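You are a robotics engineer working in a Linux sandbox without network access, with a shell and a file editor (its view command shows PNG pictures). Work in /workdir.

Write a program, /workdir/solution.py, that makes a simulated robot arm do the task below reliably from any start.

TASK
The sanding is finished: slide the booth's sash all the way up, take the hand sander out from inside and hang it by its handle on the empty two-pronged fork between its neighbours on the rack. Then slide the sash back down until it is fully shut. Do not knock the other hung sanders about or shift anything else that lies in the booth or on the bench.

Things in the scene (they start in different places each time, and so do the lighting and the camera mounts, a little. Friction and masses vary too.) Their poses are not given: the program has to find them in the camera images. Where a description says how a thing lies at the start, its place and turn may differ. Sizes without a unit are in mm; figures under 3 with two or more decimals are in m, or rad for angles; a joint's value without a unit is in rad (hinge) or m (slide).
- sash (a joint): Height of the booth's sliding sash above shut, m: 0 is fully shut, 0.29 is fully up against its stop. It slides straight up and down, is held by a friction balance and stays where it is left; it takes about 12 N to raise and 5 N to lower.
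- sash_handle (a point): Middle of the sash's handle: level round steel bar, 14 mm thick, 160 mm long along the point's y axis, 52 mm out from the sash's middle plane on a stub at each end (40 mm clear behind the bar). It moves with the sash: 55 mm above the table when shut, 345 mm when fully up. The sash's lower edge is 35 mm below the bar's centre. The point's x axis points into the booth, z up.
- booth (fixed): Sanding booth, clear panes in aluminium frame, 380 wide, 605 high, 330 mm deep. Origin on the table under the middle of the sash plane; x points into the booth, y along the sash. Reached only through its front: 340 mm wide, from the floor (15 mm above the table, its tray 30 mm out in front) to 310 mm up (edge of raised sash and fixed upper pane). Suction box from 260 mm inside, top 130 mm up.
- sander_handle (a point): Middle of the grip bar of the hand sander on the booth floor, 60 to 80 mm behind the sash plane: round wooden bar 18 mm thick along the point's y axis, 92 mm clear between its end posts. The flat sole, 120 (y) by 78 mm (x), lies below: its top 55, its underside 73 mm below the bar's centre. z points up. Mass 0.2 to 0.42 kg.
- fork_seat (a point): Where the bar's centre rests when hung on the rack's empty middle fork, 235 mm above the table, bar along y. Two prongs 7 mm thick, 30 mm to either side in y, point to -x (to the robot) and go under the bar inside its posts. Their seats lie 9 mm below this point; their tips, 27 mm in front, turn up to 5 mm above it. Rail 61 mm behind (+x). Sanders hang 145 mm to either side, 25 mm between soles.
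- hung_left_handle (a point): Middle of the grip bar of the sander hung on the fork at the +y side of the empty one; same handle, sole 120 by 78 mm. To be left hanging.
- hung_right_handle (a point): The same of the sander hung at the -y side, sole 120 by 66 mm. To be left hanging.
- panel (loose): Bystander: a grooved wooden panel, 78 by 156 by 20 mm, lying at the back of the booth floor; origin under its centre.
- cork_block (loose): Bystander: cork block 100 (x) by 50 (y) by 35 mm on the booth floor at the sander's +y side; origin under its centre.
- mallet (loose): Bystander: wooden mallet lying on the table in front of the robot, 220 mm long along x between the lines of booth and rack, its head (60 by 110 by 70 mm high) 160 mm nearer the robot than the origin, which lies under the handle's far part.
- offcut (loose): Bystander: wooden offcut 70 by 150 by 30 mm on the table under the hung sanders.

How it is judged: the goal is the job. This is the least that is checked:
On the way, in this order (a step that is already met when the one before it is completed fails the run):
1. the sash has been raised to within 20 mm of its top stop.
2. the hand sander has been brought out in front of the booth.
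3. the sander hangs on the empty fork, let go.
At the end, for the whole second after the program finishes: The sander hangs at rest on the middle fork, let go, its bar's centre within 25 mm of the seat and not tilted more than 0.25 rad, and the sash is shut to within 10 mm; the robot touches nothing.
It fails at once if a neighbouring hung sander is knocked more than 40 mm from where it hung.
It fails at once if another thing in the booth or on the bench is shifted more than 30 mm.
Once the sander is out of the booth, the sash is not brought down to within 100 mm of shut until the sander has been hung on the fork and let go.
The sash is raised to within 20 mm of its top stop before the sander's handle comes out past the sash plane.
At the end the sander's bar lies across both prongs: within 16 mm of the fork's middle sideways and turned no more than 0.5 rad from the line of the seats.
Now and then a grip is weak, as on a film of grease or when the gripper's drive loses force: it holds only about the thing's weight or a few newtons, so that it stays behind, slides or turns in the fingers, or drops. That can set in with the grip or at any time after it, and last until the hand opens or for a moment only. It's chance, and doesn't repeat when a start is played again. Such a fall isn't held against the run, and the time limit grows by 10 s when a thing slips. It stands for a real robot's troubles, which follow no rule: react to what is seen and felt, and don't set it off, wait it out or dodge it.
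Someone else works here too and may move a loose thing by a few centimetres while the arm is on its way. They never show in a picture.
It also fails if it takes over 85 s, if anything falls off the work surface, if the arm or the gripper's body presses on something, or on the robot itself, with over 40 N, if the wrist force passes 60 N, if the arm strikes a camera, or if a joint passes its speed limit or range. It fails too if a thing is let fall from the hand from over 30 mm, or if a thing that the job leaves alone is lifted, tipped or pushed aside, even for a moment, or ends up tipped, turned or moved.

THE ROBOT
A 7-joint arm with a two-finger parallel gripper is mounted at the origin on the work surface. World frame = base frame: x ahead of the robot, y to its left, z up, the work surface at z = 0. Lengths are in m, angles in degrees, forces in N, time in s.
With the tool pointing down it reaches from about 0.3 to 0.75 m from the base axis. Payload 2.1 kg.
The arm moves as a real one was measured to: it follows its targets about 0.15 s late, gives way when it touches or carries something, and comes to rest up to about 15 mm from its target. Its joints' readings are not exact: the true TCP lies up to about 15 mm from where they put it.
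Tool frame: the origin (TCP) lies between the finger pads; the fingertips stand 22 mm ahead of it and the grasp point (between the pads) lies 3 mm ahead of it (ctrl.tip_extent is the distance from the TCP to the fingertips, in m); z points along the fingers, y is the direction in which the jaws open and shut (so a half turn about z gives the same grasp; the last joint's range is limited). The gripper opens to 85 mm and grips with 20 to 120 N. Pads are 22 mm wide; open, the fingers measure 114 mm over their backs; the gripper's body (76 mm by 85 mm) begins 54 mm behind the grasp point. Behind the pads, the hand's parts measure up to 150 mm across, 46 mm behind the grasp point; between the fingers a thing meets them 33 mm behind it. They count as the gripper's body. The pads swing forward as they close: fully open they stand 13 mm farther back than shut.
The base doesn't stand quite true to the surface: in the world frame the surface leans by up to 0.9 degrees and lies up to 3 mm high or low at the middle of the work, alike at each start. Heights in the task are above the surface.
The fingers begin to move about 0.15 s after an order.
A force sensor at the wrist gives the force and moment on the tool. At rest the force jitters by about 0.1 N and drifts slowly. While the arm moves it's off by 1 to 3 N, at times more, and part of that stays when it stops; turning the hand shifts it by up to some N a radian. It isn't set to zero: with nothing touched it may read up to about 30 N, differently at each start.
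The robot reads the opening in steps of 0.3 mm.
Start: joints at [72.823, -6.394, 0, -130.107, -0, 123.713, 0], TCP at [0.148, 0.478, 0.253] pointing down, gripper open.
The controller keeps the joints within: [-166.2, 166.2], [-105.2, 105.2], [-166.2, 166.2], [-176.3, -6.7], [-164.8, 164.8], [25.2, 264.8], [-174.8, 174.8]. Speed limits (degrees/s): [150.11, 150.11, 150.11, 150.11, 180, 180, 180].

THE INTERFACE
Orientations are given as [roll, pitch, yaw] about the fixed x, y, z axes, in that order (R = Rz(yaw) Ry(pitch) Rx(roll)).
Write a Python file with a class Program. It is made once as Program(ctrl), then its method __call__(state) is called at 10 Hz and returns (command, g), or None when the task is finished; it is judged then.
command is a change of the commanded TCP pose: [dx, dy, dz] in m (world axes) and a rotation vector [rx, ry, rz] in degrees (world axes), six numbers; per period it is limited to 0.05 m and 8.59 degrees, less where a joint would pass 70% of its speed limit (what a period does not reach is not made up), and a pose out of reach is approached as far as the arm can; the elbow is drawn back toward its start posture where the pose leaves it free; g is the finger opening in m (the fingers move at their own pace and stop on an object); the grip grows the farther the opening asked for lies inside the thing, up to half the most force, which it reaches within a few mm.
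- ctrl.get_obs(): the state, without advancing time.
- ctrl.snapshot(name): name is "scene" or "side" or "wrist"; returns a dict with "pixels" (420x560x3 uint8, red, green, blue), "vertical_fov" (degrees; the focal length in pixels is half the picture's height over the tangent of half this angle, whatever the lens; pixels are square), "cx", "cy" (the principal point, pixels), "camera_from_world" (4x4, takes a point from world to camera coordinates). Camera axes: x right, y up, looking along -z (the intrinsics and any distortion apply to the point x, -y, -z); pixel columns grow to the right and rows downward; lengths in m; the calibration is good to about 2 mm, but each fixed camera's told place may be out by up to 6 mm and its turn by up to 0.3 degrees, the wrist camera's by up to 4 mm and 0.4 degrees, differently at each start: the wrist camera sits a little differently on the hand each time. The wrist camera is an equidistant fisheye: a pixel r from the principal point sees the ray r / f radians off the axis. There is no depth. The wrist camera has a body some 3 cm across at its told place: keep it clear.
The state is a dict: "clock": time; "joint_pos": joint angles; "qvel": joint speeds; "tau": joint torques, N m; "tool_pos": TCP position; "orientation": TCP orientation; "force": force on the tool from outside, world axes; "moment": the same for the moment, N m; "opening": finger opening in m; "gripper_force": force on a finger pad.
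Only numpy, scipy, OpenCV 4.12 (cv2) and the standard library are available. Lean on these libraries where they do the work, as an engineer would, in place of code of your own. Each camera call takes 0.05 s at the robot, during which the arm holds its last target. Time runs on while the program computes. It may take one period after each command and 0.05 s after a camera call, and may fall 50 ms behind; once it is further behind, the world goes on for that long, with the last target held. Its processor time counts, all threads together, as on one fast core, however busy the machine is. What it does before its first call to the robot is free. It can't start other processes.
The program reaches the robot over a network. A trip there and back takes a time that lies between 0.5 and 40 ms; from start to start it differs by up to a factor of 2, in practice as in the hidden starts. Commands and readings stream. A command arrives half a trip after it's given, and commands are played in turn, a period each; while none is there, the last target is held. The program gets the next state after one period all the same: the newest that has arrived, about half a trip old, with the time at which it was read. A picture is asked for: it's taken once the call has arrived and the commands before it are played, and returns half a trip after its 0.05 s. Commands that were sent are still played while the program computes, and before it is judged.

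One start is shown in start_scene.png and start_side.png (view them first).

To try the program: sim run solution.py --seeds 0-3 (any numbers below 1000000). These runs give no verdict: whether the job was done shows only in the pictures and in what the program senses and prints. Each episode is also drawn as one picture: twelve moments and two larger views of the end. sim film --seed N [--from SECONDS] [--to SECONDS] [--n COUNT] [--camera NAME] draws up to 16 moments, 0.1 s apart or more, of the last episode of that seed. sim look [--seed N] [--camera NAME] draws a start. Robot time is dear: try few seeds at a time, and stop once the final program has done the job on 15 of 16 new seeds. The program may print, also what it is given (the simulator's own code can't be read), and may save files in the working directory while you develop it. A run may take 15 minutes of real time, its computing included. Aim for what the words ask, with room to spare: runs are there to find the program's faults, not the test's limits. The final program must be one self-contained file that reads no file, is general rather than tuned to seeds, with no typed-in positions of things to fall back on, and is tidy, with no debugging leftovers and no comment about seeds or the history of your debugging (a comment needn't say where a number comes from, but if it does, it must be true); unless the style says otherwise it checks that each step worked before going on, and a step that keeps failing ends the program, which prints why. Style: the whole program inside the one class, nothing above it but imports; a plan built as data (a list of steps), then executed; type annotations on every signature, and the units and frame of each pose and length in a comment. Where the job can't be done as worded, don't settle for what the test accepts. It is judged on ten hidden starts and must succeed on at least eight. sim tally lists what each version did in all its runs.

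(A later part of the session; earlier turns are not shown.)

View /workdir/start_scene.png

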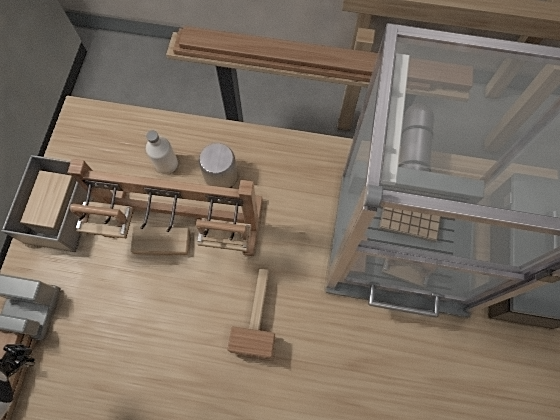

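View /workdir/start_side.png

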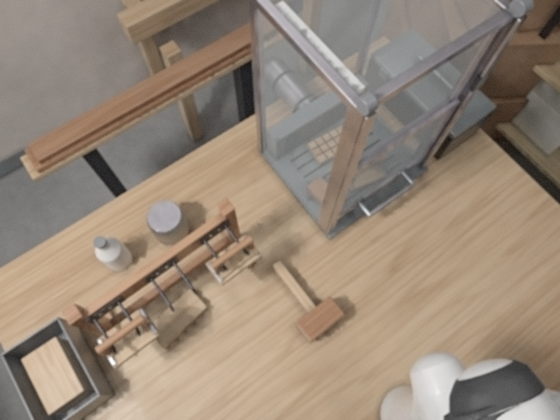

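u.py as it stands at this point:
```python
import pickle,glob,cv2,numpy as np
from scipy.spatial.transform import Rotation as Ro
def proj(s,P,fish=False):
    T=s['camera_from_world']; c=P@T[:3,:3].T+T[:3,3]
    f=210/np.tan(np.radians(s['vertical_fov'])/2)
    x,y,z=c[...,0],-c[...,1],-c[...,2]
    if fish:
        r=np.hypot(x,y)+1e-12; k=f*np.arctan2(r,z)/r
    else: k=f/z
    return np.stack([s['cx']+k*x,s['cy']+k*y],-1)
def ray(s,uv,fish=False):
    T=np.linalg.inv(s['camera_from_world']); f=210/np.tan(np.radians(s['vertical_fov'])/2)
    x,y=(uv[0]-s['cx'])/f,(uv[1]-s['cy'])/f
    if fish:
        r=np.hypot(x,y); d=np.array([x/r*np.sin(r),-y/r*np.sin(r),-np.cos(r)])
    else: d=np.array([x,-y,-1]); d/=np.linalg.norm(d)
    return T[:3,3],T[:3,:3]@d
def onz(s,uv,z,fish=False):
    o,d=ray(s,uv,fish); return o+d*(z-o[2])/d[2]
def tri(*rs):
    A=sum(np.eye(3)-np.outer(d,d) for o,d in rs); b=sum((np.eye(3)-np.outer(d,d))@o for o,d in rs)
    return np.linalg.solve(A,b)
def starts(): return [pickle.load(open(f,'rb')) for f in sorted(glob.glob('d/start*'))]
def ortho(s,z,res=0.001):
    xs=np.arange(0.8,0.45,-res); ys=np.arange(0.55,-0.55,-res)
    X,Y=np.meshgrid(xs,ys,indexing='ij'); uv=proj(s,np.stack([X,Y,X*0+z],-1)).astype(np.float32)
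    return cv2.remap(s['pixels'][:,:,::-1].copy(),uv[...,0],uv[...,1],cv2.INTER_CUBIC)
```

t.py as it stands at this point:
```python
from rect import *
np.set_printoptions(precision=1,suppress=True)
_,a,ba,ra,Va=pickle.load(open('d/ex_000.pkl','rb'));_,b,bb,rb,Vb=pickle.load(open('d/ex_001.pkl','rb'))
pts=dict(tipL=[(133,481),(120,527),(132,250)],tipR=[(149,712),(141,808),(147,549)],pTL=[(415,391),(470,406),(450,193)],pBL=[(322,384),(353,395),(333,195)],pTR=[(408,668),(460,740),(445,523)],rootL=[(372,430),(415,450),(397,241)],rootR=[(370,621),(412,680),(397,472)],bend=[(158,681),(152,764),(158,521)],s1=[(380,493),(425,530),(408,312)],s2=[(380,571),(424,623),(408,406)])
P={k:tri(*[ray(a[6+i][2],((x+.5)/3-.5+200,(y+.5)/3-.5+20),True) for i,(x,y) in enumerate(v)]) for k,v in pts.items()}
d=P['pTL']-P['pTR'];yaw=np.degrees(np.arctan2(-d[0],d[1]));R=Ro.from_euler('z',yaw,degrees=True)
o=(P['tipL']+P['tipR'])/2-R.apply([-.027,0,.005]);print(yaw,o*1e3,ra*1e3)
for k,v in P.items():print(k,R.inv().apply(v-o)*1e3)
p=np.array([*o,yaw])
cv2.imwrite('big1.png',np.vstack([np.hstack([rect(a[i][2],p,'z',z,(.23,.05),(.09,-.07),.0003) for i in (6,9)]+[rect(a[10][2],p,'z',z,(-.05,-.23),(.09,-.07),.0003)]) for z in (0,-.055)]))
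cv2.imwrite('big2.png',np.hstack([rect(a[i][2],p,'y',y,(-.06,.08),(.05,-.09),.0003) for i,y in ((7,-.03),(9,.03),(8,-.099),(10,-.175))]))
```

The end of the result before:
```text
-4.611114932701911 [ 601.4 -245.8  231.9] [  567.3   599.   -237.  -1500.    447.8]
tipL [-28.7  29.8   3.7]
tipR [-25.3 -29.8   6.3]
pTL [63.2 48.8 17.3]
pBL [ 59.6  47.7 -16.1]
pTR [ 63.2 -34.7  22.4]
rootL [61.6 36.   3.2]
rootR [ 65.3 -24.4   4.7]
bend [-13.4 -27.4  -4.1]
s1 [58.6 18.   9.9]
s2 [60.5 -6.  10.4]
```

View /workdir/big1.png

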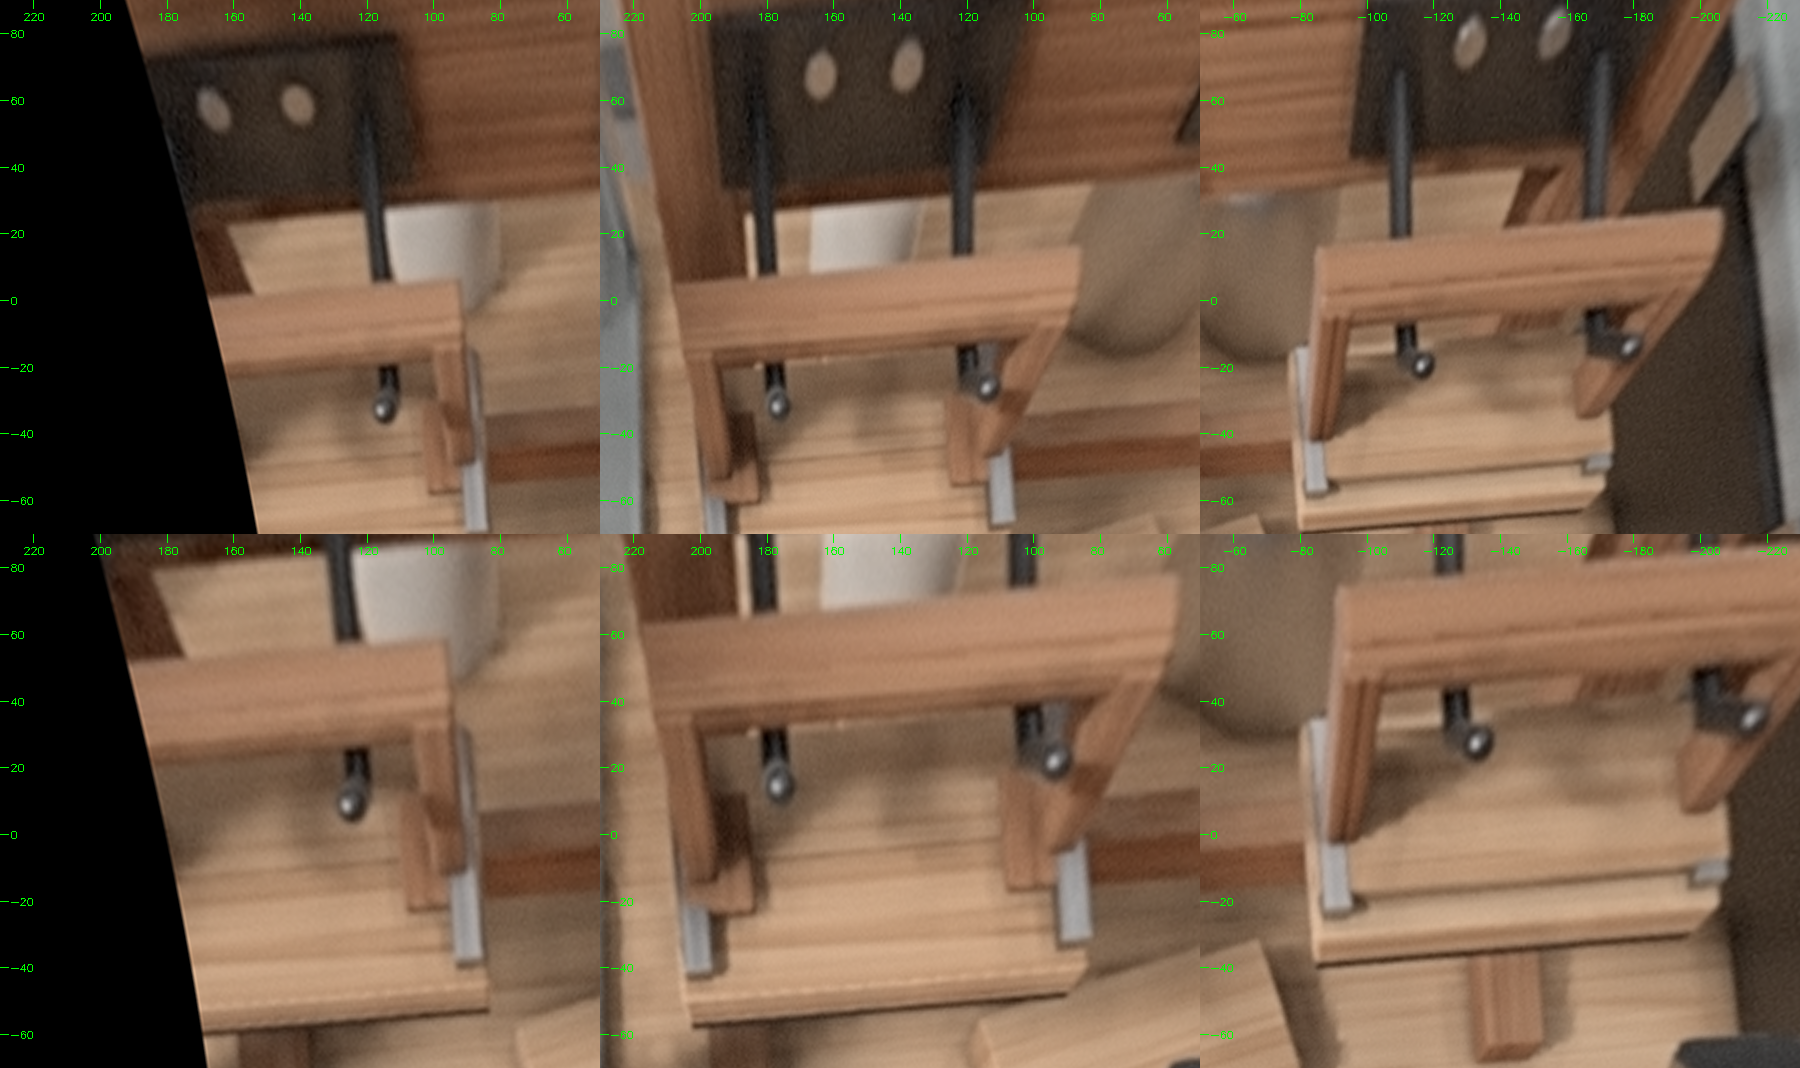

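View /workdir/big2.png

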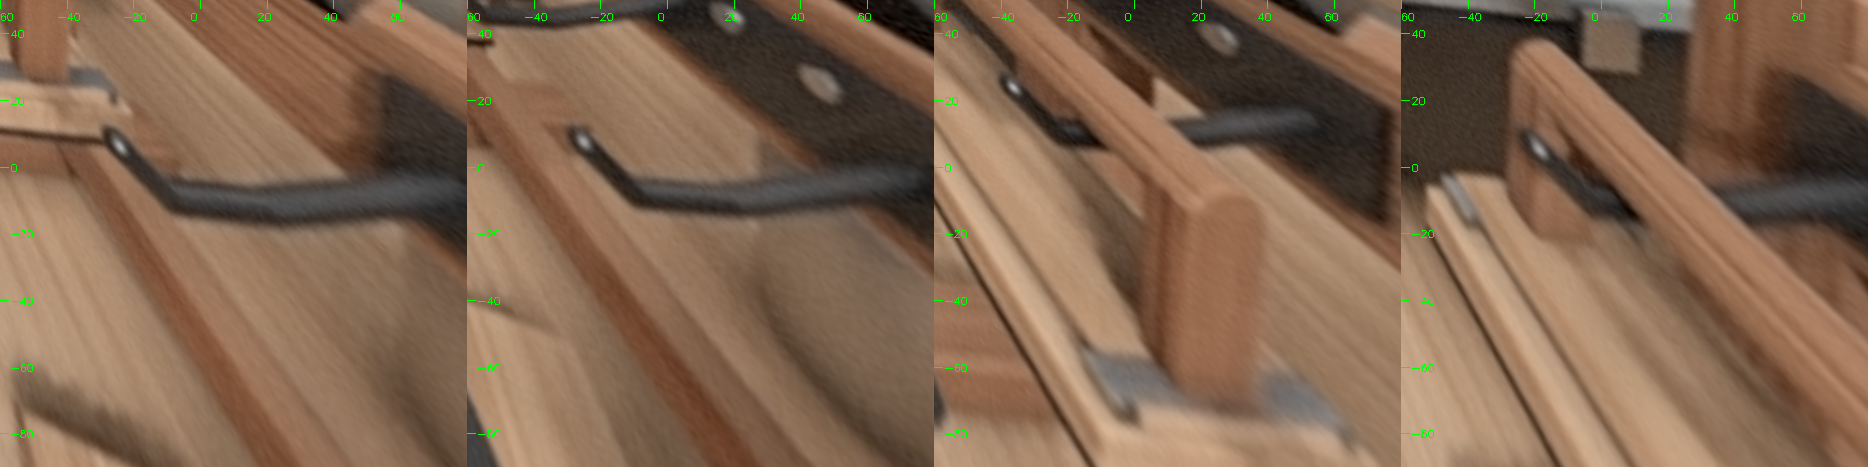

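```bash
cd /workdir; cat > t.py <<'E'
from u import *
S=starts();ims=[]
for o in S[:6]:
    st=o['st'];R=Ro.from_euler('xyz',st['orientation'],degrees=True)
    im=cv2.resize((255*(o['wrist']['pixels'][250:400,70:430,::-1]/255.)**.6).astype(np.uint8),None,fx=3,fy=3,interpolation=cv2.INTER_CUBIC)
    for s in (1,-1):
        P=np.array([[-11,42.5*s,-28],[-11,42.5*s,9],[11,42.5*s,9],[11,42.5*s,-28],[-11,42.5*s,-28],[-11,50*s,-28],[-11,50*s,9],[-11,42.5*s,9]])/1e3
        uv=(proj(o['wrist'],R.apply(P)+st['tool_pos'],True)-[70,250]+.5)*3-.5
        cv2.polylines(im,[uv.round().astype(np.int32)],False,(0,255,0))
    ims.append(im)
cv2.imwrite('big1.png',np.vstack([np.hstack(ims[i:i+2]) for i in (0,2,4)]))
E
python3 t.py
```

View /workdir/big1.png

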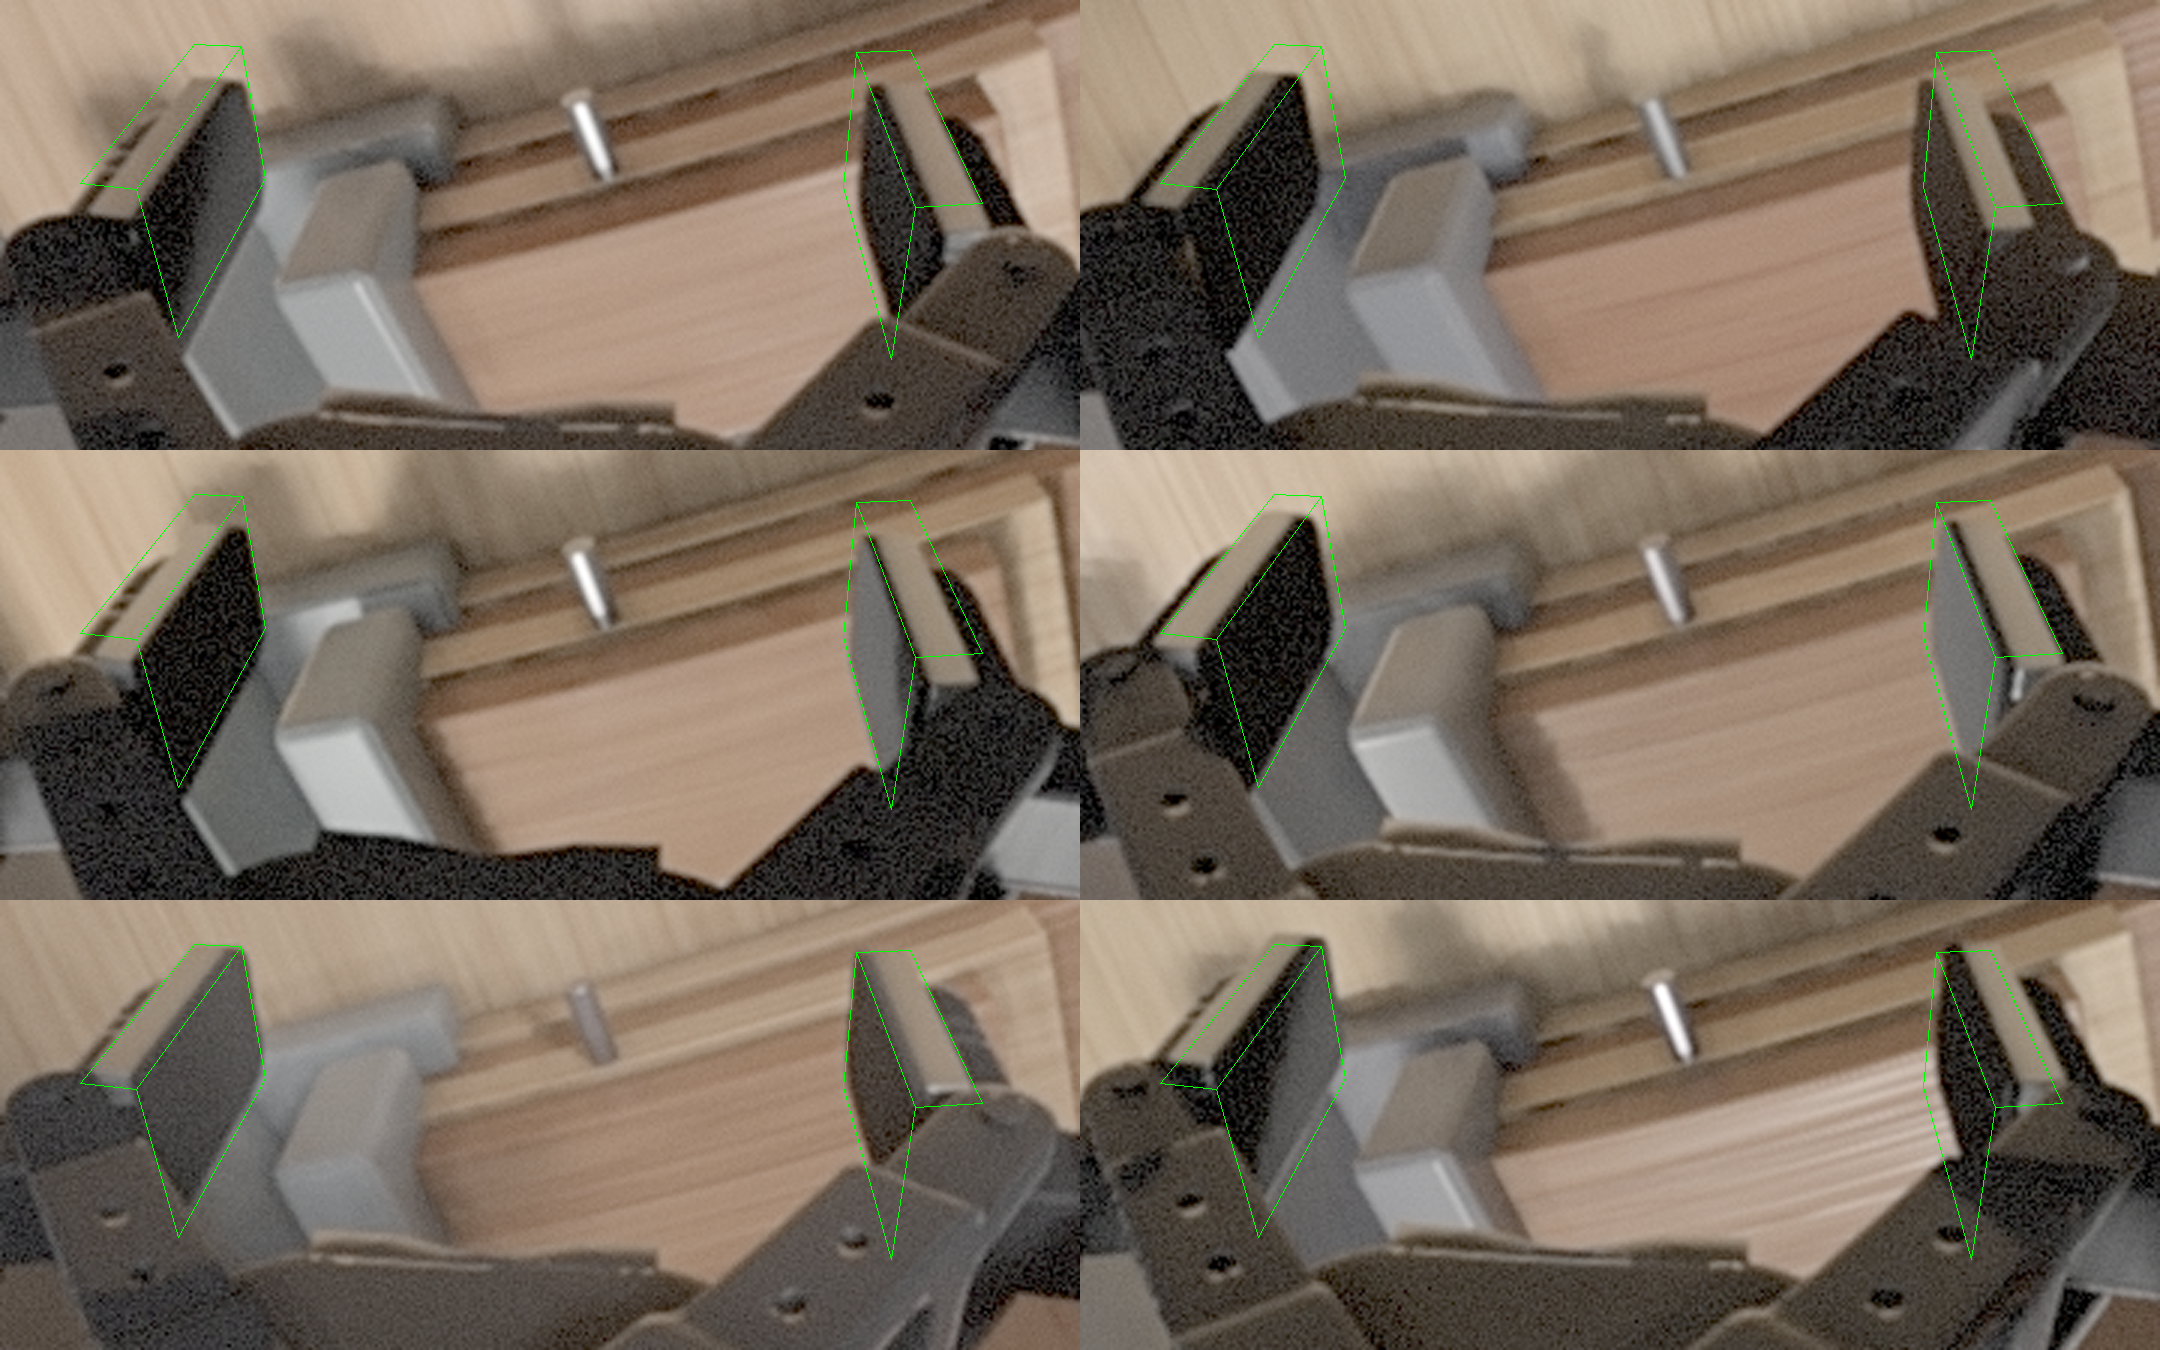

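```bash
cd /workdir; cat > vis.py <<'E'
import itertools,time
from types import SimpleNamespace
import cv2, numpy as np
from scipy.optimize import least_squares
from scipy.spatial.transform import Rotation
def mirror(rows): 
    return rows
class V:
    # rows: x0,y0,z0,x1,y1,z1,radius,weight ; mirrored in y
    BOOTH=[(-30,0,15,-30,190,15,0,1),(-30,0,0,-30,190,0,0,1),(-30,190,15,-12,190,15,0,2),
       (-12,190,40,-12,190,590,0,.5),(-12,170,40,-12,170,590,0,.5),
       (4,0,605,4,160,605,0,1),(4,0,585,4,160,585,0,1),(24,0,605,24,160,605,0,1),(24,0,330,24,160,330,0,1)]
    FLOOR=[(-30,0,15,-30,190,15,0,2),(-30,0,0,-30,190,0,0,2)]+[(x,0,15,x,135,15,1.5,.3) for x in (67,99,131,163)]
    SASH=[(0,0,0,0,80,0,7,1),(8,80,0,42,80,0,7,2),(46,0,-11,46,60,-11,0,1),(58,0,-11,58,60,-11,0,1),(46,100,-11,46,160,-11,0,1),(58,100,-11,58,160,-11,0,1),
       (44,63,10,44,97,10,0,1),(44,63,10,44,63,-25,0,1),(44,97,10,44,97,-25,0,1)]
    SASH_FAR=[(0,0,0,0,80,0,7,2),(8,80,0,42,80,0,7,2),(46,0,-11,46,160,-11,0,1),(46,0,273,46,160,273,0,1),(58,0,273,58,160,273,0,1)]
    FORK=[(-12,30,-12.5,12,30,-12.5,3.5,2),(12,30,-12.5,40,30,-7,3.5,2),(-27,30,5,-12,30,-12.5,3.5,1),
       (61,0,20,61,42,20,0,1),(58,0,-17,58,42,-17,0,1),(59,42,-17,59,42,20,0,1.5),(59,103,-17,59,103,20,0,1),(61,103,20,61,187,20,0,.5),(12,115,-12.5,40,115,-7,3.5,1)]
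    RACK=FORK+[(12,175,-12.5,40,175,-7,3.5,1),(0,90,0,0,200,0,9,1),(61,42,-23,61,103,-23,0,1),(85,0,40,85,200,40,0,1)]
    SANDER=[(0,0,0,0,56,0,9,1.5),(-39,0,-73,-39,60,-73,0,1),(-39,0,-55,-39,60,-55,0,.5),(39,0,-55,39,60,-55,0,1),(-39,60,-55,39,60,-55,0,1),(-39,60,-55,-39,60,-73,0,1),
       (-7,46,-10,-7,46,-48,0,1),(-7,56.5,-5,-7,56.5,-48,0,1),(-7,56.5,5,7,56.5,5,0,2),(-30,49,-50,-10,49,-50,0,1),(-30,57,-50,-10,57,-50,0,1)]
    PADS=[(-11,42.5,9,11,42.5,9,0,1),(11,42.5,9,11,42.5,-22,0,1),(-11,44.5,9,-11,44.5,-26,0,1),(-11,42.5,9,-11,50,9,0,2),(-11,50,9,-11,50,-10,0,.5)]
    @staticmethod
    def model(rows,spacing):
        out=[]
        for i,(*ends,radius,weight) in enumerate(rows):
            a,b=np.reshape(ends,(2,3)).astype(float);L=np.linalg.norm(b-a);n=max(2,round(L/spacing))
            for k,m,s in itertools.product(range(n),([1,1,1],[1,-1,1]),(-1,1) if radius else (0,)):
                out.append([*(a+(b-a)*(k+.5)/n)*m/1e3,*(b-a)*m/L,s*radius/1e3,weight*L/n,i])
        out=np.array(out,np.float32);out[:,7]/=out[:,7].sum();return out
    @staticmethod
    def view(shot,fish,mask=True):
        im=np.log(cv2.GaussianBlur(shot['pixels'].astype(np.float32),(0,0),.9)+25)
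        ch=cv2.transform(im,np.float32([[.33,.33,.33],[1.5,0,-1.5],[2,-2,0]]))
        gx,gy=cv2.Sobel(ch,-1,1,0,scale=1/8),cv2.Sobel(ch,-1,0,1,scale=1/8)
        one=np.ones((1,3),np.float32)
        xx,yy,xy=(cv2.transform(p,one) for p in (gx*gx,gy*gy,gx*gy))
        raw=cv2.merge([xx-yy,2*xy])
        if fish and mask:
            dark=(im[...,0]<np.log(25+60)).astype(np.uint8);dark[:255]=0
            raw[cv2.dilate(dark,np.ones((11,11)))>0]=0
        field=raw/(xx+yy+.03**2)[...,None]
        return SimpleNamespace(T=np.diag([1,-1,-1,1.])@shot['camera_from_world'],f=210/np.tan(np.radians(shot['vertical_fov'])/2),c=(shot['cx'],shot['cy']),fish=fish,raw=raw,fine=field,
            coarse=cv2.GaussianBlur(field,(0,0),3 if fish else 1.8)-.7*cv2.blur(field,(31,31) if fish else (17,17)),px=shot['pixels'])
    @staticmethod
    def poses(guess,off):
        off=np.atleast_2d(off);T=np.tile(np.eye(4),(len(off),1,1));T[:,:3,3]=off[:,:3]/1e3
        T[:,:3,:3]=Rotation.from_euler('xyz',off[:,3:],degrees=True).as_matrix();return guess@T
    @staticmethod
    def outline(model,view,poses,dtype=np.float32):
        T=(view.T@poses).astype(dtype)
        x,y,z=(T[:,i,:3]@model[:,:3].T+T[:,i,3:] for i in range(3));a,b,c=(T[:,i,:3]@model[:,3:6].T for i in range(3))
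        sx,sy,sz=b*z-c*y,c*x-a*z,a*y-b*x;k=model[:,6]/np.sqrt(sx*sx+sy*sy+sz*sz+1e-12)
        x,y,z=x+k*sx,y+k*sy,z+k*sz
        def pr(x,y,z):
            if view.fish: r=np.sqrt(x*x+y*y)+1e-9;k=np.arctan2(r,z)/r*float(view.f)
            else: k=float(view.f)/z
            return x*k,y*k
        u,v=pr(x,y,z);u2,v2=pr(x+1e-3*a,y+1e-3*b,z+1e-3*c);nx,ny=v2-v,u-u2;L=np.sqrt(nx*nx+ny*ny)+1e-9
        return u+view.c[0],v+view.c[1],nx/L,ny/L
    @staticmethod
    def resp(field,u,v,nx,ny):
        s=cv2.remap(field,u.astype(np.float32),v.astype(np.float32),cv2.INTER_LINEAR)
        return s[...,0]*(nx*nx-ny*ny)+s[...,1]*2*nx*ny
    def score(s,model,views,poses,level):
        return np.concatenate([sum(np.maximum(s.resp(getattr(v,level),*s.outline(model,v,p)),0)@model[:,7] for v in views) for p in np.array_split(poses,len(poses)//400+1)])/len(views)
    def snap(s,model,views,pose,R):
        out=[];t=np.arange(-R,R+.1,.5)[:,None]
        for v in views:
            u,w,nx,ny=s.outline(model,v,pose)
            g=np.sqrt(np.maximum(s.resp(v.raw,u+t*nx,w+t*ny,nx,ny),0))
            peak=np.zeros_like(g);peak[1:-1]=g[1:-1]*((g[1:-1]>=g[2:])&(g[1:-1]>=g[:-2]));peak=peak/(peak+.03)
            k=(peak*np.exp(-.7*(t/R)**2)).argmax(0);wt=peak[k,np.arange(len(k))]**2*model[:,7]*len(model)
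            out.append((u+t[k,0]*nx,w+t[k,0]*ny,nx,ny,np.sqrt(wt)))
        return out
    def resid(s,model,views,pose,marks):
        r=[]
        for v,(mu,mv,nx,ny,wt) in zip(views,marks):
            u,w,_,_=s.outline(model,v,pose,np.float64);r.append(((u-mu)*nx+(w-mv)*ny)*wt)
        return np.hstack(r)
    def refine(s,model,views,guess,off,reach):
        for R in ((7,4,3) if views[0].fish else (3,2)):
            marks=s.snap(model,views,s.poses(guess,off),R)
            def f(o):
                o=np.atleast_2d(o);return np.hstack([s.resid(model,views,s.poses(guess,o),marks),2*o/reach])
            def jac(o):
                r=f(o+np.vstack([np.zeros(6),np.eye(6)*.01]));return (r[1:]-r[0]).T/.01
            off=least_squares(lambda o:f(o)[0],off,jac,loss='soft_l1',f_scale=.7,max_nfev=5).x
        return off
    def fit(s,rows,views,guess,reach,step,sp=6,n=5):
        reach,step=np.array(reach,float),np.array(step,float)
        axes=[np.arange(-(r//d),r//d+1)*d for r,d in zip(reach,step)]
        grid=np.stack(np.meshgrid(*axes),-1).reshape(-1,6)
        sc=s.score(s.model(rows,sp*3),views,s.poses(guess,grid),'coarse');model=s.model(rows,sp);c=[]
        for _ in range(n):
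            o=grid[sc.argmax()];sc[(np.abs(grid-o)<=1.5*step).all(1)]=-1;c.append(s.refine(model,views,guess,o,reach))
        P=s.poses(guess,np.array(c));f=s.score(model,views,P,'fine');s.dbg=(np.array(c),f,len(grid))
        return P[f.argmax()],f.max()
    def draw(s,rows,view,pose,im=None,k=2,col=(0,255,0)):
        if im is None: im=cv2.resize(view.px[:,:,::-1],None,fx=k,fy=k,interpolation=cv2.INTER_CUBIC)
        u,v,_,_=s.outline(s.model(rows,4 if view.fish else 8),view,pose[None])
        for a,b in zip(u[0],v[0]): cv2.circle(im,(int((a+.5)*k),int((b+.5)*k)),1,col,-1)
        return im
def frame(x,y,z,yaw=0):
    T=np.eye(4);T[:3,:3]=Rotation.from_euler('z',yaw,degrees=True).as_matrix();T[:3,3]=x,y,z;return T
def show(T): return np.r_[T[:3,3]*1e3,Rotation.from_matrix(T[:3,:3]).as_euler('xyz',degrees=True)].round(1)
np.set_printoptions(precision=2,suppress=True,linewidth=170)
E
cat > t1.py <<'E'
from vis import *;from u import starts;import pickle
v=V();ims=[];P=pickle.load(open('poses.pkl','rb'));out=[]
for o,(b0,r0) in zip(starts(),P):
    t=time.time();W=[v.view(o[n],False) for n in('scene','side')]
    b,sb=v.fit(V.BOOTH,W,frame(.55,0,0),(160,420,3,.5,.5,16),(8,12,9,9,9,4),20);db=np.sort(v.dbg[1])
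    h,sh=v.fit(V.SASH_FAR,W,b@frame(-.052,0,.115),(2,2,70,.1,.1,.3),(9,9,4,9,9,9),10,2)
    r,sr=v.fit(V.RACK,W,frame(.53,0,.235),(140,400,3,.5,.5,16),(8,8,9,9,9,4),10);dr=np.sort(v.dbg[1])
    print(show(b),db[-1].round(2),(np.linalg.inv(b)@h)[:3,3]*1e3,round(sh,2),show(r),dr[-1].round(2),np.round(b0,2),np.round(r0,2),round(time.time()-t,1))
    im=v.draw(V.BOOTH,W[0],b);v.draw(V.SASH_FAR,W[0],h,im,col=(0,0,255));v.draw(V.RACK,W[0],r,im);ims.append(im[130:680]);out.append((b,h,r))
pickle.dump(out,open('fixed.pkl','wb'))
cv2.imwrite('big.png',np.vstack([np.hstack(ims[i:i+2]) for i in range(0,6,2)]))
E
OMP_NUM_THREADS=1 python3 t1.py
```

View /workdir/big.png

```text
[582.6 214.6  -9.7  -0.4   0.3  -3.9] 0.59 [-53.63  -0.26 110.58] 0.63 [ 595.4 -238.4  235.5   -0.    -0.6   -0.6] 0.5 [ 0.58  0.23 -4.5 ] [ 0.6  -0.24 -1.5 ] 0.5
[ 568.  -137.3    0.2   -0.4    0.1    3.8] 0.62 [-51.6   -0.02  65.51] 0.78 [486.3 312.7 239.6  -0.2   0.   -3.5] 0.58 [ 0.57 -0.14  4.5 ] [ 0.48  0.32 -4.5 ] 0.5
[461.8 217.2  10.    0.3  -0.1  -3.7] 0.52 [-52.85  -0.29 108.19] 0.53 [ 483.7 -258.4  235.2   -0.    -0.2   -0.7] 0.49 [ 0.48  0.23 -4.5 ] [ 0.48 -0.26 -1.5 ] 0.5
[ 535.5 -131.3    3.8    0.2   -0.     0.4] 0.62 [-49.58  -7.47  61.56] 0.74 [497.2 319.2 237.1  -0.    0.   -0. ] 0.55 [ 0.54 -0.16  0.  ] [ 0.5   0.32 -1.5 ] 0.5
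[509.1 250.    5.9   0.2   0.1  -3.9] 0.58 [-46.3    4.83  79.7 ] 0.63 [ 553.  -283.8  232.7    0.     0.    -0.4] 0.59 [ 0.52  0.27 -3.  ] [ 0.55 -0.28  0.  ] 0.5
[ 472.8 -245.5   -6.4   -0.1    0.2   -0.5] 0.61 [-50.27  -1.06 127.07] 0.7 [522.3 282.1 231.4   0.   -0.   -8.6] 0.53 [ 0.49 -0.34  7.5 ] [  0.52   0.28 -10.5 ] 0.5
[557.6 190.5   3.2  -0.    0.1  -0.8] 0.59 [-50.27   5.46  68.87] 0.69 [ 489.2 -250.8  235.2   -0.    -0.3    0.7] 0.6 [0.56 0.22 0.  ] [ 0.49 -0.25  1.5 ] 0.5
[ 541.4 -317.6    1.1   -0.5   -0.1   -3.4] 0.57 [-52.2   -0.49  83.05] 0.57 [539.9 182.4 229.5   0.    0.2  -8.2] 0.52 [ 0.55 -0.32 -3.  ] [ 0.54  0.18 -7.5 ] 0.4
[492.4 325.6  -0.9  -0.    0.1   3.9] 0.47 [-51.83  -2.23  92.56] 0.57 [ 512.9 -292.   239.2    0.1   -0.    -7.5] 0.48 [0.49 0.33 3.  ] [ 0.52 -0.29 -7.5 ] 0.5
[ 576.9 -251.5   -6.4    0.3   -0.1    3.1] 0.64 [-52.15  -0.58  76.26] 0.66 [547.4 261.9 234.2   0.   -0.    0.4] 0.51 [ 0.58 -0.25  3.  ] [0.55 0.26 0.  ] 0.5
[476.9 279.2  -7.    0.1   0.4  -4. ] 0.55 [-51.9    1.47 139.08] 0.56 [ 498.1 -246.2  234.2    0.    -0.    -4.6] 0.5 [ 0.49  0.29 -3.  ] [ 0.49 -0.24 -4.5 ] 0.4
[575.3 209.2  -0.4   0.5  -0.3  -4. ] 0.59 [-51.69  -0.59 121.51] 0.6 [ 586.7 -249.8  233.5    0.     0.     3.7] 0.49 [ 0.58  0.21 -4.5 ] [ 0.59 -0.25  1.5 ] 0.5
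[ 516.6 -207.7   -1.6   -0.2   -0.    -3.2] 0.74 [-50.04   0.36 111.84] 0.75 [491.9 248.6 228.1   0.   -0.1  -0.5] 0.52 [ 0.53 -0.21 -3.  ] [ 0.49  0.25 -1.5 ] 0.4
[ 493.4 -155.     2.7    0.2    0.    -0.7] 0.64 [-47.82  -0.14 112.  ] 0.71 [532.3 305.1 233.3   0.1  -0.1  -7.5] 0.58 [ 0.51 -0.25  7.5 ] [ 0.53  0.3  -9.  ] 0.4
[ 552.4 -200.8  -11.     0.7   -0.     4.1] 0.66 [-48.56   0.51  78.19] 0.64 [487.9 297.1 240.4   0.1  -0.1   4.7] 0.49 [ 0.55 -0.19  3.  ] [0.49 0.3  7.5 ] 0.4
[590.9 192.   -5.2   0.1  -0.   -4.1] 0.76 [-52.14   0.16 121.59] 0.72 [ 475.  -266.6  228.    -0.1   -0.    -0.3] 0.52 [0.61 0.19 0.  ] [ 0.47 -0.26 -1.5 ] 0.5
[ 510.1 -202.2   -0.4    0.1   -0.    -0.6] 0.64 [-47.99  -1.62 122.94] 0.7 [474.3 281.3 234.5   0.   -0.2  -0.1] 0.52 [ 0.52 -0.21 -1.5 ] [0.45 0.28 9.  ] 0.5
[581.6 322.9   2.3   0.1   0.   -0.9] 0.61 [-50.84   1.06  61.03] 0.67 [ 504.6 -280.7  236.3    0.    -1.3    0.6] 0.52 [0.58 0.32 0.  ] [ 0.51 -0.28  0.  ] 0.5
[ 592.6 -132.4   -7.6    0.1   -0.    -4.1] 0.69 [-50.25   1.05  54.74] 0.79 [498.8 304.6 234.   -0.1  -0.1  11.4] 0.52 [ 0.59 -0.13 -4.5 ] [ 0.5  0.3 10.5] 0.5
[ 566.  -212.4    4.1    0.2   -0.2   -3.8] 0.57 [-49.98  -3.73 115.86] 0.72 [474.8 246.7 240.1  -0.   -0.2  -8.3] 0.53 [ 0.57 -0.22 -3.  ] [ 0.47  0.25 -6.  ] 0.5
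[ 545.7 -303.8   -4.3   -0.1   -0.    -0.2] 0.65 [-47.8   -1.04  74.95] 0.76 [549.2 276.4 228.9   0.1  -0.1   7.1] 0.55 [ 0.55 -0.31  0.  ] [0.55 0.28 7.5 ] 0.5
[581.9 239.1   1.7   0.2   0.   -3.7] 0.64 [-53.29  -0.36  83.09] 0.73 [ 570.8 -234.1  232.8    0.2   -0.   -11.9] 0.49 [ 0.58  0.24 -4.5 ] [  0.57  -0.23 -10.5 ] 0.5
[ 583.  -148.5   -3.7    0.     0.     0.7] 0.6 [-49.06  -1.26  95.42] 0.58 [481.  276.8 237.9   0.    0.    8.7] 0.52 [ 0.59 -0.15  0.  ] [0.49 0.28 9.  ] 0.4
[590.1 181.4   0.3  -0.   -0.3  -3.9] 0.74 [-52.1   -0.15  80.2 ] 0.72 [ 519.5 -252.   238.8    0.1    0.     0.1] 0.47 [ 0.59  0.18 -3.  ] [ 0.51 -0.25  0.  ] 0.5
```

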